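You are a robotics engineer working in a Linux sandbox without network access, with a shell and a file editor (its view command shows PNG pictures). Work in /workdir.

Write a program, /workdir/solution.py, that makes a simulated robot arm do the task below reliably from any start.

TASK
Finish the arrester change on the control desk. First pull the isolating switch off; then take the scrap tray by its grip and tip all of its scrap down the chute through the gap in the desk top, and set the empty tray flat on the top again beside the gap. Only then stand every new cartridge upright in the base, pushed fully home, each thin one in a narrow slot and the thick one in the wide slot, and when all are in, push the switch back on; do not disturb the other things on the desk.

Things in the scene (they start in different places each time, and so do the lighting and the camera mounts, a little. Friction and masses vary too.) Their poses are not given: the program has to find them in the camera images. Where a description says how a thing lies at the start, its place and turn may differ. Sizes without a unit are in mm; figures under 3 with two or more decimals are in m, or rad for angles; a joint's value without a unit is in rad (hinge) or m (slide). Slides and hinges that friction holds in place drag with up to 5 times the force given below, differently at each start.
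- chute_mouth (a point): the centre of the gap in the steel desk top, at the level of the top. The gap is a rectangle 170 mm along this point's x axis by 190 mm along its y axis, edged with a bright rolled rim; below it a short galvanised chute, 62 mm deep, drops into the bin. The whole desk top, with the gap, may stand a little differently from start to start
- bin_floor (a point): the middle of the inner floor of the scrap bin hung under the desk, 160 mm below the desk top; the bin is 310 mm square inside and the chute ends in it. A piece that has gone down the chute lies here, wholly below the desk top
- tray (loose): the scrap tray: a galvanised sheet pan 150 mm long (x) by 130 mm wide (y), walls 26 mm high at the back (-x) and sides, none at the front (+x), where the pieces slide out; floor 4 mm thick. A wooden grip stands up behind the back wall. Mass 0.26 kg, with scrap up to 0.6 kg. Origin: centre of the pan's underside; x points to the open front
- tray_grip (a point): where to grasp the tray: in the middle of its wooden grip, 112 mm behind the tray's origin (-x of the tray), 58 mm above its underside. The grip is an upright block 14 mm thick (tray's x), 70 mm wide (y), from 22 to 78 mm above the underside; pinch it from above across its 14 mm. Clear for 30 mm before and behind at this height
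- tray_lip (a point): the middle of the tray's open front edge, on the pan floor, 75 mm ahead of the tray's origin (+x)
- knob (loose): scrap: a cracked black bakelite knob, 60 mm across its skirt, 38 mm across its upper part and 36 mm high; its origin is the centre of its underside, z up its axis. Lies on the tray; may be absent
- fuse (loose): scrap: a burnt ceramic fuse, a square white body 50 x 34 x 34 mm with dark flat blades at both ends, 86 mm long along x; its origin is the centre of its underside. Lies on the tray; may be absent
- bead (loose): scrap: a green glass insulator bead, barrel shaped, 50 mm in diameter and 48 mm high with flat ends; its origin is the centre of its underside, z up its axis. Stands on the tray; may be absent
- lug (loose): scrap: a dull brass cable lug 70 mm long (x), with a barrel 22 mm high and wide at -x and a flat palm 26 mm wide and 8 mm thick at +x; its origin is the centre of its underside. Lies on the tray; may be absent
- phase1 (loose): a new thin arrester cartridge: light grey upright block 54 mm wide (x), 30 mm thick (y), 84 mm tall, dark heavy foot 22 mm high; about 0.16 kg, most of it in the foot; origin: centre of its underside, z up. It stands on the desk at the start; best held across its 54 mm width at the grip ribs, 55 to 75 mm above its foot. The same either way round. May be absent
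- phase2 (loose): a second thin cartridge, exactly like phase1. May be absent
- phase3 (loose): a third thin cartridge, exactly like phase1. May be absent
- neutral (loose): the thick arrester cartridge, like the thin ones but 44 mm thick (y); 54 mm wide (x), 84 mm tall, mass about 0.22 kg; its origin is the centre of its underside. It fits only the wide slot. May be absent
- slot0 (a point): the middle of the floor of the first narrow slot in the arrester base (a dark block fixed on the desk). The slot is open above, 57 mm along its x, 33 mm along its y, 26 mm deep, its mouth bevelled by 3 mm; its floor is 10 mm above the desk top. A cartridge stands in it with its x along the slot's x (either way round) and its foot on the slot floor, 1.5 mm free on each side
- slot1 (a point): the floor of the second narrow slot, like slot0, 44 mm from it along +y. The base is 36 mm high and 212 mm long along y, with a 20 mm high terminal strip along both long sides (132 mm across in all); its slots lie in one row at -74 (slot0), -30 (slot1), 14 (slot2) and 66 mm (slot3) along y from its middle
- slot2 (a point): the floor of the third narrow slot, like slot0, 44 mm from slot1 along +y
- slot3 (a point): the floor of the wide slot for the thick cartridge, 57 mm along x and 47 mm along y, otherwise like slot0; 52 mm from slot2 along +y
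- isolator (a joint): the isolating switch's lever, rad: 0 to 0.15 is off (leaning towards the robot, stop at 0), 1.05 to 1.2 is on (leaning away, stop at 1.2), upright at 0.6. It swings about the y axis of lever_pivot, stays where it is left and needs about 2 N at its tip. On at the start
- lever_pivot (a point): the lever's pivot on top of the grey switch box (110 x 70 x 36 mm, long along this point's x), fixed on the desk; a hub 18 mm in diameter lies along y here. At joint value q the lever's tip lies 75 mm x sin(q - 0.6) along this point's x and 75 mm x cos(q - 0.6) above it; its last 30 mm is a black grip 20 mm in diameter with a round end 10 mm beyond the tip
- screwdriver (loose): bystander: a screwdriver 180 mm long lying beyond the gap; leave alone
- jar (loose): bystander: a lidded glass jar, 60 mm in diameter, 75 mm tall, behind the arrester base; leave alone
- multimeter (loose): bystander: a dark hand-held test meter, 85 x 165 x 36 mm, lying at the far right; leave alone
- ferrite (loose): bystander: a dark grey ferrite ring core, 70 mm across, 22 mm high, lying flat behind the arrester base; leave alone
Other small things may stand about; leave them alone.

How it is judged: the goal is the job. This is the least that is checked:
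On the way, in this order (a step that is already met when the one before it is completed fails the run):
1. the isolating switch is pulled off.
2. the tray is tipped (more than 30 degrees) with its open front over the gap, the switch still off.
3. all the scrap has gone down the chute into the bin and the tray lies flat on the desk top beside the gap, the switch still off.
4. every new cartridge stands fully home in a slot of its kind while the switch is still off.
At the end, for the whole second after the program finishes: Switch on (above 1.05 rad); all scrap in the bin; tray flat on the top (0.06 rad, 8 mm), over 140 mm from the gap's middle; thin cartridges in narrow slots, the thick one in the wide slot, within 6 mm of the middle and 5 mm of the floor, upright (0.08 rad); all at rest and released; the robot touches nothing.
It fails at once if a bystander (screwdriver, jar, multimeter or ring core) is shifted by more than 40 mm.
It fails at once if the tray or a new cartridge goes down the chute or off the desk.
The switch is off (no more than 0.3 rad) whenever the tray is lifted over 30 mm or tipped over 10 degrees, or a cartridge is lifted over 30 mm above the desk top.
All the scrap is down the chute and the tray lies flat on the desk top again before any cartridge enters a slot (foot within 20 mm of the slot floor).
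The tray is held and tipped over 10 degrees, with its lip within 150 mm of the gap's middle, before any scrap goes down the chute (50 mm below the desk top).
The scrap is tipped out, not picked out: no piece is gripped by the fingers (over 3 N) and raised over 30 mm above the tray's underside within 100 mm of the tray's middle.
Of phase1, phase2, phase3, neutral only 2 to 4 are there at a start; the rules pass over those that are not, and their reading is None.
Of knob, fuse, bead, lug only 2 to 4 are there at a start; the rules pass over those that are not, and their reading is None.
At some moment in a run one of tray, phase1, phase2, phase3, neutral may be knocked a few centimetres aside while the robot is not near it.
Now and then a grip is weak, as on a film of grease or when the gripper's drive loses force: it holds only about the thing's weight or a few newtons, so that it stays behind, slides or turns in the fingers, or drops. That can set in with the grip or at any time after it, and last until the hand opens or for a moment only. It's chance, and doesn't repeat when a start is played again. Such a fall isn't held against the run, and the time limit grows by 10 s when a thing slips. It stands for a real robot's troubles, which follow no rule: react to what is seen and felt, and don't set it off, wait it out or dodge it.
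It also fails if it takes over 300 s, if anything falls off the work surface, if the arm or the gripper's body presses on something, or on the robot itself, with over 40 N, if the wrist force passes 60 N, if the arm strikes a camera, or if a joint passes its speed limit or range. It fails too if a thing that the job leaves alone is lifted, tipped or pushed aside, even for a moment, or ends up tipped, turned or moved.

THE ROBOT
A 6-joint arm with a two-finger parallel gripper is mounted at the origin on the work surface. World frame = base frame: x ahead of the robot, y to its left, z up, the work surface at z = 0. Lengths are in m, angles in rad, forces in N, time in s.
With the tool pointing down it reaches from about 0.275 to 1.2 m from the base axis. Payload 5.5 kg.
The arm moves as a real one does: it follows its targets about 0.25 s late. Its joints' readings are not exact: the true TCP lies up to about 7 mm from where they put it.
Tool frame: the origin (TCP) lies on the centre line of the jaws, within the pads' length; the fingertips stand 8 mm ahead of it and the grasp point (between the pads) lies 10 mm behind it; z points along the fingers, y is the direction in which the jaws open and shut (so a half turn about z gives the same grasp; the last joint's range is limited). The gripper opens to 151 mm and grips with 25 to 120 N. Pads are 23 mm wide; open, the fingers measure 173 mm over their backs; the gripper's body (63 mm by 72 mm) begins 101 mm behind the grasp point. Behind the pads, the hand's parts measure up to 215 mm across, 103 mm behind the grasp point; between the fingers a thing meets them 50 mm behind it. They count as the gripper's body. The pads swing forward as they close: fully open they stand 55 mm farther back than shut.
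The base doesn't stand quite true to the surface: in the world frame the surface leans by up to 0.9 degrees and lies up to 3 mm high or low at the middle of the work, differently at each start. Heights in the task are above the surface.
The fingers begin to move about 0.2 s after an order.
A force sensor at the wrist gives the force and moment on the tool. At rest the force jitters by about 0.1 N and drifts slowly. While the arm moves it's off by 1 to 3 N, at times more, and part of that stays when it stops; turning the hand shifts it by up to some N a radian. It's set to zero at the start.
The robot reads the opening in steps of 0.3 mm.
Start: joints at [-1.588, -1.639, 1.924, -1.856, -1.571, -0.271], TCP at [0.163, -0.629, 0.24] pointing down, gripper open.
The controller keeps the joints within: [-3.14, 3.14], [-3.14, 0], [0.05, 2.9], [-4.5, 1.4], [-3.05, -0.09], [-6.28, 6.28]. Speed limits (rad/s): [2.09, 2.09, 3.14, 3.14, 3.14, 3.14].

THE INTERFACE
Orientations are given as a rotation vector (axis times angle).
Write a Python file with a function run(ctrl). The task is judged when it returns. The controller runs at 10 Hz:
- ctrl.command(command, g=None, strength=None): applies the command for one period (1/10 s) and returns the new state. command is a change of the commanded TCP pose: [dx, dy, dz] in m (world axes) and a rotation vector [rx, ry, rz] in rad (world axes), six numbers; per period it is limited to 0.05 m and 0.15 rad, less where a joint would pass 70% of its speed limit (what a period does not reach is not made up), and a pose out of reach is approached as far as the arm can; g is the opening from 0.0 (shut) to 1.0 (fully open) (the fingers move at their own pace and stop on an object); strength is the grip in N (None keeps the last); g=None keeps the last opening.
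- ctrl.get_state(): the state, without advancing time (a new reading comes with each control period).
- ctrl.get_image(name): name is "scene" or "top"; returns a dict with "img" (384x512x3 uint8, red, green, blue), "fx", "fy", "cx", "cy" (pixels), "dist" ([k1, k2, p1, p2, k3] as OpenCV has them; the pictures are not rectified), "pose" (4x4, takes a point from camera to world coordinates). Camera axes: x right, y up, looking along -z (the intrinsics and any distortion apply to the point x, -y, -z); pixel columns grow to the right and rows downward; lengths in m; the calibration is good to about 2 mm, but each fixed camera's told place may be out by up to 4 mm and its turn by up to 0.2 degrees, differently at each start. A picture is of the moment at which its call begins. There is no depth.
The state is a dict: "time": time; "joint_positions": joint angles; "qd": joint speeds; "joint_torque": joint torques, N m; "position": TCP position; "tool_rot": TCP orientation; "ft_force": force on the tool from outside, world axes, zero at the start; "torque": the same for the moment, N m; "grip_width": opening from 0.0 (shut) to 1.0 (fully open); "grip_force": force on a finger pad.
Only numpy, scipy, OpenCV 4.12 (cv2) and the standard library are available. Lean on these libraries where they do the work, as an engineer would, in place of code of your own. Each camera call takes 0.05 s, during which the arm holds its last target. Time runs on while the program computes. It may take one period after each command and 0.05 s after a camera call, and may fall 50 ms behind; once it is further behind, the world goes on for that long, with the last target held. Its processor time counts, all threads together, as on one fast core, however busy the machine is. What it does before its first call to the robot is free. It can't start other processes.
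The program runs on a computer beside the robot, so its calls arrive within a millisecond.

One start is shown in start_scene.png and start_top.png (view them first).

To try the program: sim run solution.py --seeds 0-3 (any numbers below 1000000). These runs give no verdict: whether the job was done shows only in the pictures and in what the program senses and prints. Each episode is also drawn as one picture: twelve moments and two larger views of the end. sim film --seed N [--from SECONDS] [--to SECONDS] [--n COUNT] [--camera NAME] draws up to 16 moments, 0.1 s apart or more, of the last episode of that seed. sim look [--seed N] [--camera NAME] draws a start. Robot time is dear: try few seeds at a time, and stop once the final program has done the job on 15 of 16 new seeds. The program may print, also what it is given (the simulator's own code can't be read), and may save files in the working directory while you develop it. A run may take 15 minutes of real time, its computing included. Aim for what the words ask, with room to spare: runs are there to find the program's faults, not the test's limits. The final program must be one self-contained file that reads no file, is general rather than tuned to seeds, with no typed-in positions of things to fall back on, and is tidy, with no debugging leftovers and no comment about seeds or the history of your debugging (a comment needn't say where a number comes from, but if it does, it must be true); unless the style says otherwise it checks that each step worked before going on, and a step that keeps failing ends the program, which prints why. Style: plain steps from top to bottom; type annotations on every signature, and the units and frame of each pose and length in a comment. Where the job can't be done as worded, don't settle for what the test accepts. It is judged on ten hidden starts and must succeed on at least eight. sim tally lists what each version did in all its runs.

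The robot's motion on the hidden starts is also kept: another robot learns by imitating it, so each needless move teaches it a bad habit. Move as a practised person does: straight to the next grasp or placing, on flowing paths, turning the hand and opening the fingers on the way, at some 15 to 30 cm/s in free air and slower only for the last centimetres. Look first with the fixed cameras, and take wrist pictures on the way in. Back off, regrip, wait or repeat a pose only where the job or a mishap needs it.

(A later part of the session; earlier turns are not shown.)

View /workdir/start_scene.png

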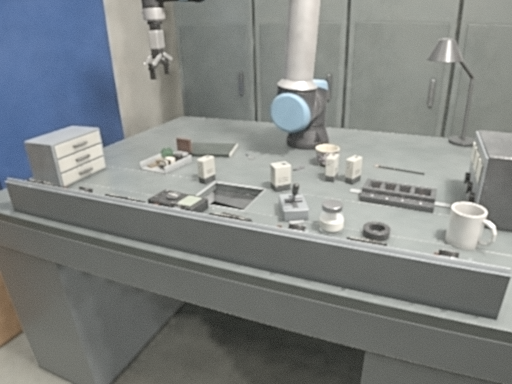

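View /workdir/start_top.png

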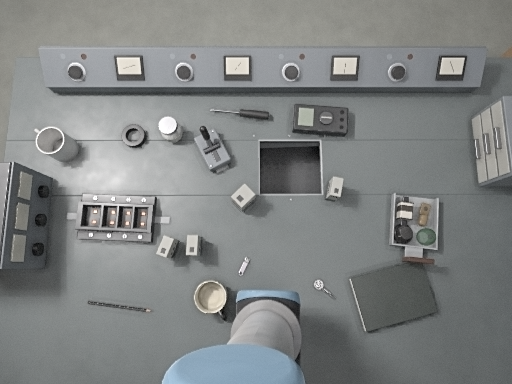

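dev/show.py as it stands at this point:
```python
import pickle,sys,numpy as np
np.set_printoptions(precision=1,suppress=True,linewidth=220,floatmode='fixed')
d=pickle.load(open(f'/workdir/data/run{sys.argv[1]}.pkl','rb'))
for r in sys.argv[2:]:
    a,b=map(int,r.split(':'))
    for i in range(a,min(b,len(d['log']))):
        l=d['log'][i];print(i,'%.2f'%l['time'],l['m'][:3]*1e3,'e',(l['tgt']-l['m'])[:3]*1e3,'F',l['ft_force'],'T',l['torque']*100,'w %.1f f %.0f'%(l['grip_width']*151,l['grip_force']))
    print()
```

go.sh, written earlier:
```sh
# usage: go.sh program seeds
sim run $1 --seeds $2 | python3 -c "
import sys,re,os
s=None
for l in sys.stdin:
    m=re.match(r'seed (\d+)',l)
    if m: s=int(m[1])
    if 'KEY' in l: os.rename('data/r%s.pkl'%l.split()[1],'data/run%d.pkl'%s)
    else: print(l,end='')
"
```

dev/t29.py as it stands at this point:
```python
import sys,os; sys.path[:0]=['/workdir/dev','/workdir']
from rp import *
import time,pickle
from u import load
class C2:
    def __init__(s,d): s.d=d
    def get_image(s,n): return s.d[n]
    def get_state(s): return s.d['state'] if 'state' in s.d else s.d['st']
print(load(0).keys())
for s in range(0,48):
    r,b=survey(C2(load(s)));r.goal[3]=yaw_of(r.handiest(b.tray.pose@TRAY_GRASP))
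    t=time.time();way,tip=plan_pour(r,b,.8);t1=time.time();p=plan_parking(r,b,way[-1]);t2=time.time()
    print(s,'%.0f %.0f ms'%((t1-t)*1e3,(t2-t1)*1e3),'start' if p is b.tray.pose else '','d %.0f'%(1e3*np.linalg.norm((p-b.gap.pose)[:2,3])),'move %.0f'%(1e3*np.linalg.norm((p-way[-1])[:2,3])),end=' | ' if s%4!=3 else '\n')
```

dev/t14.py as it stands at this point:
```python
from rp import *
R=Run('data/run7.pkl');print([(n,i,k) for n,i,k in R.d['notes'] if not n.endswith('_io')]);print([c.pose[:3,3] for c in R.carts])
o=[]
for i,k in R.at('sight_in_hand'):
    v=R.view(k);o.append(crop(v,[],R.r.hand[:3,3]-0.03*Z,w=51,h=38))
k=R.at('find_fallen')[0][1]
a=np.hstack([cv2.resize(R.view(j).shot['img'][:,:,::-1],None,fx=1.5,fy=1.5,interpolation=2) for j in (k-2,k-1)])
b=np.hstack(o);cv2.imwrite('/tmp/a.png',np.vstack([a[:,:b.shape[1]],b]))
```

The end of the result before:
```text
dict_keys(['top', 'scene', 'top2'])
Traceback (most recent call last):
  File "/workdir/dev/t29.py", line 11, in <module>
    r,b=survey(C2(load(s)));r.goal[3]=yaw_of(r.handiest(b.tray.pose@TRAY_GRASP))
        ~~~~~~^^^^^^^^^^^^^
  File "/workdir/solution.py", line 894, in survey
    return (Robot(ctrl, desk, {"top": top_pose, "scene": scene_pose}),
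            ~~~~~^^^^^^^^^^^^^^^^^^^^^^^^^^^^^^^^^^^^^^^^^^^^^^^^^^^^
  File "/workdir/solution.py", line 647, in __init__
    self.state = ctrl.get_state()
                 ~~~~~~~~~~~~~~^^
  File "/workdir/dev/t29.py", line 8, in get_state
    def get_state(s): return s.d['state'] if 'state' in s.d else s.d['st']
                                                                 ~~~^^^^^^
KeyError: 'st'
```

```bash
cd /workdir && sed -i "s/def get_state(s): .*/def get_state(s): return ST/; s/^print(load(0).keys())/ST=pickle.load(open('data\/run10.pkl','rb'))['imgs'][0][1]/" dev/t29.py && python3 dev/t29.py
```

```text
0 10 15 ms  d 249 move 125 | 1 24 26 ms  d 298 move 275 | 2 9 12 ms  d 249 move 125 | 3 22 16 ms  d 270 move 152
4 10 14 ms  d 269 move 160 | 5 16 20 ms  d 350 move 226 | 6 16 16 ms  d 295 move 212 | 7 10 28 ms  d 344 move 325
8 8 12 ms  d 249 move 125 | 9 9 15 ms  d 249 move 125 | 10 10 13 ms  d 260 move 146 | 11 11 14 ms  d 254 move 135
12 10 25 ms  d 382 move 280 | 13 8 15 ms  d 249 move 125 | 14 6 12 ms  d 249 move 125 | 15 9 14 ms  d 250 move 127
16 9 18 ms  d 304 move 215 | 17 7 21 ms  d 275 move 250 | 18 9 19 ms  d 361 move 237 | 19 10 15 ms  d 249 move 125
20 8 12 ms  d 249 move 125 | 21 8 14 ms  d 275 move 152 | 22 19 14 ms  d 249 move 125 | 23 15 13 ms  d 250 move 127
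24 15 13 ms  d 249 move 125 | 25 6 19 ms  d 258 move 255 | 26 16 15 ms  d 270 move 152 | 27 13 12 ms  d 249 move 125
28 11 21 ms  d 325 move 202 | 29 11 12 ms  d 249 move 125 | 30 12 12 ms  d 249 move 125 | 31 5 12 ms  d 249 move 125
32 17 19 ms  d 301 move 195 | 33 17 14 ms  d 295 move 177 | 34 12 14 ms  d 249 move 125 | 35 10 14 ms  d 271 move 158
36 9 12 ms  d 249 move 125 | 37 6 12 ms  d 249 move 125 | 38 6 22 ms  d 289 move 276 | 39 11 14 ms  d 250 move 127
40 9 12 ms  d 249 move 125 | 41 9 13 ms  d 249 move 125 | 42 10 14 ms  d 249 move 125 | 43 10 13 ms  d 250 move 127
44 8 12 ms  d 249 move 125 | 45 11 13 ms  d 250 move 127 | 46 9 13 ms  d 254 move 135 | 47 10 12 ms  d 249 move 125
```

```bash
cd /workdir && time bash dev/go.sh dev/wrap.py 17,27,39,42,44,45 | grep -v "foot_shows False\|tray_sits_firm True\|tray_is_empty True\|drawn"; python3 dev/peaks.py 17 27 39 42 44 45; mkdir -p data/b3; cp data/run{17,27,39,42,44,45}.pkl data/b3
```

```text
seed 17: ran (52.11 s, 1.26 s of it while the program computed)
  peaks (forces smoothed over 0.04 s; joint_speed as a share of its limit): {'wrist_N': 30.24, 'joint_speed': 0.36}
  printed:
    [0-74] push_lever 8.1
    [74-193] pour True
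    [251-251] sight_in_hand [-0.   1.4  0. ]
    [251-312] feel_for_slot [5.7 0.6 1.5]
    [312-331] push_in 26.0 lat[0. 0.]
    [384-384] sight_in_hand [ 0.  -4.2  0. ]
    [391-421] push_in 25.8 lat[ 0. -0.]
    [430-478] push_lever 17.8
    The arrester change is done.
seed 27: ran (73.46 s, 1.56 s of it while the program computed)
  peaks (forces smoothed over 0.04 s; joint_speed as a share of its limit): {'wrist_N': 20.32, 'joint_speed': 0.44}
  printed:
    [0-78] push_lever 13.3
    [78-192] pour True
    [254-254] sight_in_hand [-0.   0.9 -1.8]
    [254-312] feel_for_slot [0.3 0.7 0.5]
    [312-331] push_in 26.4 lat[0. 0.]
    [389-389] sight_in_hand [-0.   1.7 -2.3]
    [396-427] push_in 26.0 lat[0. 0.]
    [488-488] sight_in_hand [ 0.  -0.3 -1.9]
    [495-525] push_in 25.6 lat[ 0. -0.]
    [592-592] sight_in_hand [-0.   1.9 -1.2]
    [599-629] push_in 25.5 lat[0. 0.]
    [638-682] push_lever 12.1
    The arrester change is done.
seed 39: ran (76.4 s, 1.25 s of it while the program computed)
  peaks (forces smoothed over 0.04 s; joint_speed as a share of its limit): {'wrist_N': 22.33, 'joint_speed': 0.37}
  printed:
    [0-77] push_lever 10.1
    [77-193] pour True
    [261-261] sight_in_hand [-0.  -3.  -2.1]
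    [261-321] feel_for_slot [ 3.8  2.2 -0.3]
    [321-338] push_in 25.2 lat[0. 0.]
    [412-412] sight_in_hand [ 0.  -2.5 -1.6]
    [419-450] push_in 26.4 lat[0. 0.]
    [514-514] sight_in_hand [-0.   2.9 -1.3]
    [521-552] push_in 26.2 lat[ 0. -0.]
    [619-619] sight_in_hand [-0.   1.8 -1.1]
    [626-656] push_in 25.4 lat[0. 0.]
    [665-715] push_lever 15.5
    The arrester change is done.
seed 42: ran (73.18 s, 1.27 s of it while the program computed)
  peaks (forces smoothed over 0.04 s; joint_speed as a share of its limit): {'wrist_N': 25.59, 'joint_speed': 0.29}
  printed:
    [0-78] push_lever 12.8
    [78-187] pour True
    [249-249] sight_in_hand [-0.   0.  -2.3]
    [249-308] feel_for_slot [0.5 0.6 0.1]
    [308-327] push_in 26.1 lat[ 0.1 -0. ]
    [382-382] sight_in_hand [ 0.  -0.9 -1.8]
    [389-419] push_in 25.5 lat[ 0.1 -0. ]
    [476-476] sight_in_hand [-0.   1.9 -1.8]
    [483-514] push_in 26.2 lat[ 0.3 -0.9]
    [581-581] sight_in_hand [-0.   0.2 -2.7]
    [588-619] push_in 26.5 lat[0.1 0. ]
    [628-683] push_lever 14.9
    The arrester change is done.
seed 44: ran (58.66 s, 1.56 s of it while the program computed)
  peaks (forces smoothed over 0.04 s; joint_speed as a share of its limit): {'wrist_N': 21.05, 'joint_speed': 0.37}
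  printed:
    [0-78] push_lever 12.1
    [78-210] pour True
    [274-274] sight_in_hand [0.  4.2 0. ]
    [274-337] feel_for_slot [ 0.1 -1.2 -2.1]
    [337-356] push_in 26.1 lat[0.1 0.1]
    The grip gives way; gripping again.
    The grip gives way; gripping again.
    [443-443] sight_in_hand [-0.   3.2 -1.6]
    [450-480] push_in 25.5 lat[0.1 0.1]
    [489-541] push_lever 13.4
    The arrester change is done.
seed 45: ran (76.33 s, 1.18 s of it while the program computed)
  peaks (forces smoothed over 0.04 s; joint_speed as a share of its limit): {'wrist_N': 24.8, 'joint_speed': 0.48}
  printed:
    [0-80] push_lever 11.5
    [80-211] pour True
    [276-276] sight_in_hand [-0.  -2.5  0. ]
    [276-337] feel_for_slot [ 3.  -2.3  2.7]
    [337-356] push_in 26.4 lat[0.1 0.1]
    [412-412] sight_in_hand [-0.  -5.1  0. ]
    [419-451] push_in 27.0 lat[0.1 0.1]
    [516-516] sight_in_hand [ 0.  -6.1  0. ]
    [523-553] push_in 25.5 lat[0.1 0.1]
    A thing has moved by 54 mm; following it.
    [618-618] sight_in_hand [ 0.  -6.1  0. ]
    [625-656] push_in 26.0 lat[0.1 0.1]
    [665-715] push_lever 15.9
    The arrester change is done.
6 run
17 [(473, 31, 'push_lever')]
27 []
39 []
42 [(678, 26, 'push_lever')]
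44 []
45 [(710, 26, 'push_lever')]

real	3m5.532s
user	0m0.064s
sys	0m0.026s
```

```bash
cd /workdir && python3 dev/show.py 44 386:425 | cut -c1-125; cat > dev/plot.py <<'E'
import pickle,sys,numpy as np,cv2
o=[]
for s in sys.argv[1:]:
    d=pickle.load(open(f'/workdir/data/run{s}.pkl','rb'));L=[l for l in d['log'] if 'm' in l]
    t=np.array([l['time'] for l in L]);P=np.array([l['m'] for l in L]);v=np.linalg.norm(np.diff(P[:,:3],axis=0),axis=1)/np.diff(t);w=np.linalg.norm(np.diff(P[:,3:],axis=0),axis=1)/np.diff(t)
    im=np.full((330,1900,3),255,np.uint8);k=1880/max(t[-1],50)
    for y in(0,.1,.2,.3): cv2.line(im,(0,320-int(y*1000)),(1900,320-int(y*1000)),(220,220,220))
    for x in range(0,int(t[-1]),5): cv2.putText(im,str(x),(int(x*k),329),0,.35,(0,0,0))
    for T,Y,c in((t[1:],v,(0,0,0)),(t,P[:,2],(255,100,0)),(t[1:],w*.1,(0,160,0)),(t,[l['grip_width']*.151 for l in L],(0,0,255))):
        cv2.polylines(im,[np.c_[T*k,320-1000*np.array(Y)].astype(np.int32)],False,c,1,cv2.LINE_AA)
    o.append(im)
cv2.imwrite('/tmp/a.png',np.vstack(o))
E
python3 dev/plot.py 17 44 27
```

View /tmp/a.png

```text
386 40.96 [446.1  95.1  59.1] e [-0.1  0.0 -8.8] F [ 0.3 -1.2 -0.5] T [ 4.0 -1.9 -2.7] w 79.9 f 0
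387 41.06 [445.9  95.1  54.7] e [ 0.0 -0.0 -4.3] F [-0.4 -1.0 -0.2] T [ 4.1 -3.9 -1.3] w 79.9 f 0
388 41.16 [445.9  95.1  52.4] e [ 0.0 -0.0 -2.1] F [-0.3 -0.4 -0.2] T [ 3.8 -4.5 -0.6] w 79.9 f 0
389 41.26 [445.9  95.1  51.3] e [ 0.0  0.0 -1.0] F [ 0.6 -0.4  0.1] T [ 3.3 -3.4 -0.8] w 79.9 f 0
390 41.36 [446.0  95.1  50.8] e [ 0.0 -0.0 -0.5] F [ 0.5 -0.6 -0.0] T [ 3.3 -4.3 -1.3] w 65.7 f 0
391 41.46 [446.6  95.0  51.1] e [-0.6  0.1 -0.8] F [ 0.4 -0.6  1.7] T [ 3.4 17.2 -0.8] w 52.8 f 64
392 41.56 [446.6  95.0  51.1] e [-0.6  0.1  3.3] F [ 2.1 -0.6  2.8] T [ -3.6 -65.5  -0.6] w 52.8 f 64
393 41.66 [445.8  95.1  51.9] e [ 0.1 -0.0 10.7] F [ 0.4 -0.3 -2.6] T [ 4.5  2.4 -0.8] w 52.8 f 64
394 41.76 [445.7  95.1  55.7] e [ 0.2 -0.1 19.1] F [-0.3 -0.3 -0.5] T [ 2.6 -9.9 -1.5] w 53.9 f 5
395 41.86 [446.0  95.1  61.9] e [-0.3  0.0 -6.2] F [ 0.4 -0.8  0.8] T [ 4.9  9.8 -1.8] w 53.9 f 4
396 41.96 [446.3  95.0  62.3] e [-0.6  0.1 -6.6] F [ 0.3 -1.0  0.8] T [  2.4 -18.7  -0.9] w 53.9 f 4
397 42.06 [446.0  95.1  59.6] e [-0.2  0.0 -3.9] F [ 0.1 -0.6 -0.3] T [ 3.6 -0.9 -1.8] w 68.4 f 0
398 42.16 [445.8  95.1  57.7] e [-0.0 -0.0 -3.3] F [ 0.3 -0.8  0.0] T [ 3.8 -2.3 -2.2] w 79.9 f 0
399 42.26 [445.8  95.1  56.2] e [ 0.1 -0.0 -3.2] F [ 0.2 -0.7  0.3] T [ 3.9 -2.8 -1.6] w 79.9 f 0
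400 42.36 [445.8  95.1  54.8] e [ 0.1 -0.0 -3.2] F [ 0.2 -0.2  0.2] T [ 3.9 -2.5 -1.6] w 79.9 f 0
401 42.46 [445.8  95.1  53.5] e [ 0.1 -0.0 -3.2] F [-0.0 -0.2  0.2] T [ 3.2 -1.8 -0.1] w 79.9 f 0
402 42.56 [445.9  95.1  52.2] e [ 0.1 -0.0 -1.9] F [-0.2 -0.2  0.4] T [ 3.7 -4.7 -0.7] w 65.7 f 0
403 42.66 [446.5  95.0  51.9] e [-0.6  0.1 -1.6] F [ 0.4 -0.3  5.5] T [10.1 15.4  0.6] w 52.8 f 64
404 42.76 [446.9  95.0  51.8] e [-0.9  0.1  2.5] F [-2.9  0.5 15.5] T [ 27.6 107.9  -1.4] w 52.8 f 65
405 42.86 [446.1  95.1  52.3] e [-0.1  0.0 10.2] F [ 0.2 -0.4 -2.9] T [ 4.6  6.4 -0.7] w 52.8 f 64
406 42.96 [445.7  95.2  55.8] e [ 0.3 -0.1 19.0] F [-0.0 -0.8 -3.0] T [ 2.7 -2.8 -1.0] w 53.6 f 17
407 43.06 [445.9  95.1  61.8] e [-0.3  0.0 -6.1] F [-0.0 -0.2  0.1] T [ 4.1  1.4 -0.4] w 53.6 f 15
408 43.16 [446.3  95.1  62.3] e [-0.7  0.1 -6.6] F [ 0.2 -0.0  1.9] T [ 4.1  2.9 -1.0] w 53.6 f 15
409 43.26 [445.9  95.1  59.6] e [-0.3  0.1 -3.9] F [-0.1 -0.1 -0.0] T [ 3.6 -2.2 -0.8] w 68.2 f 0
410 43.36 [445.7  95.2  57.7] e [ 0.0 -0.0 -3.3] F [ 0.2 -0.5  0.2] T [ 3.7 -3.2 -1.3] w 79.9 f 0
411 43.46 [445.7  95.1  56.3] e [ 0.1 -0.0 -3.2] F [ 0.1 -0.6  0.5] T [ 4.5 -3.6 -1.1] w 79.9 f 0
412 43.56 [445.7  95.1  54.9] e [ 0.1 -0.0 -3.2] F [-0.3 -0.2  0.5] T [ 4.3 -2.9 -0.5] w 79.9 f 0
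413 43.66 [445.8  95.1  53.5] e [ 0.2 -0.0 -3.2] F [-0.2 -0.5  0.6] T [ 3.3 -2.2 -1.1] w 79.9 f 0
414 43.76 [445.9  95.1  52.2] e [ 0.1 -0.0 -1.9] F [-0.3 -0.6  0.1] T [ 4.4 -3.5 -1.4] w 65.7 f 0
415 43.86 [446.5  95.0  51.9] e [-0.6  0.1 -1.6] F [-0.3 -0.5  4.6] T [11.1 28.0 -0.5] w 52.8 f 64
416 43.96 [446.9  95.0  51.9] e [-1.0  0.1  2.5] F [-3.3  0.4 15.1] T [ 27.8 112.3  -1.7] w 52.8 f 65
417 44.06 [446.1  95.1  52.3] e [-0.1  0.0 10.2] F [-0.4  0.0 -2.9] T [ 4.3  3.8 -0.6] w 52.8 f 64
418 44.16 [445.7  95.2  55.7] e [ 0.3 -0.1 19.0] F [-0.8 -0.6 -3.0] T [ 3.7 -2.0 -1.8] w 52.8 f 64
419 44.26 [445.7  95.2  62.9] e [ 0.3 -0.1 28.2] F [-0.7  0.5 -2.7] T [ 3.9 -3.1 -0.5] w 52.8 f 64
420 44.36 [445.9  95.1  73.6] e [ 0.1 -0.0 33.7] F [ 0.3 -1.1 -2.7] T [ 3.6 -4.3 -0.6] w 52.8 f 64
421 44.46 [446.2  95.1  87.0] e [-0.2  0.0 36.6] F [ 0.7  0.4 -3.6] T [ 3.1 -4.5 -0.1] w 52.8 f 64
422 44.56 [446.4  95.0 101.9] e [-0.4  0.1 38.0] F [-0.7  0.8 -1.6] T [ 3.5 -4.2 -0.9] w 52.8 f 64
423 44.71 [446.6  95.2 123.6] e [-1.1  6.4 28.5] F [ 0.3 -0.5 -1.7] T [-5.7 -4.7 -0.4] w 52.8 f 64
424 44.81 [446.2  97.6 135.5] e [-1.9 17.2 24.7] F [-0.4 -0.8 -0.2] T [-14.9  -5.5  -1.0] w 52.8 f 64
```

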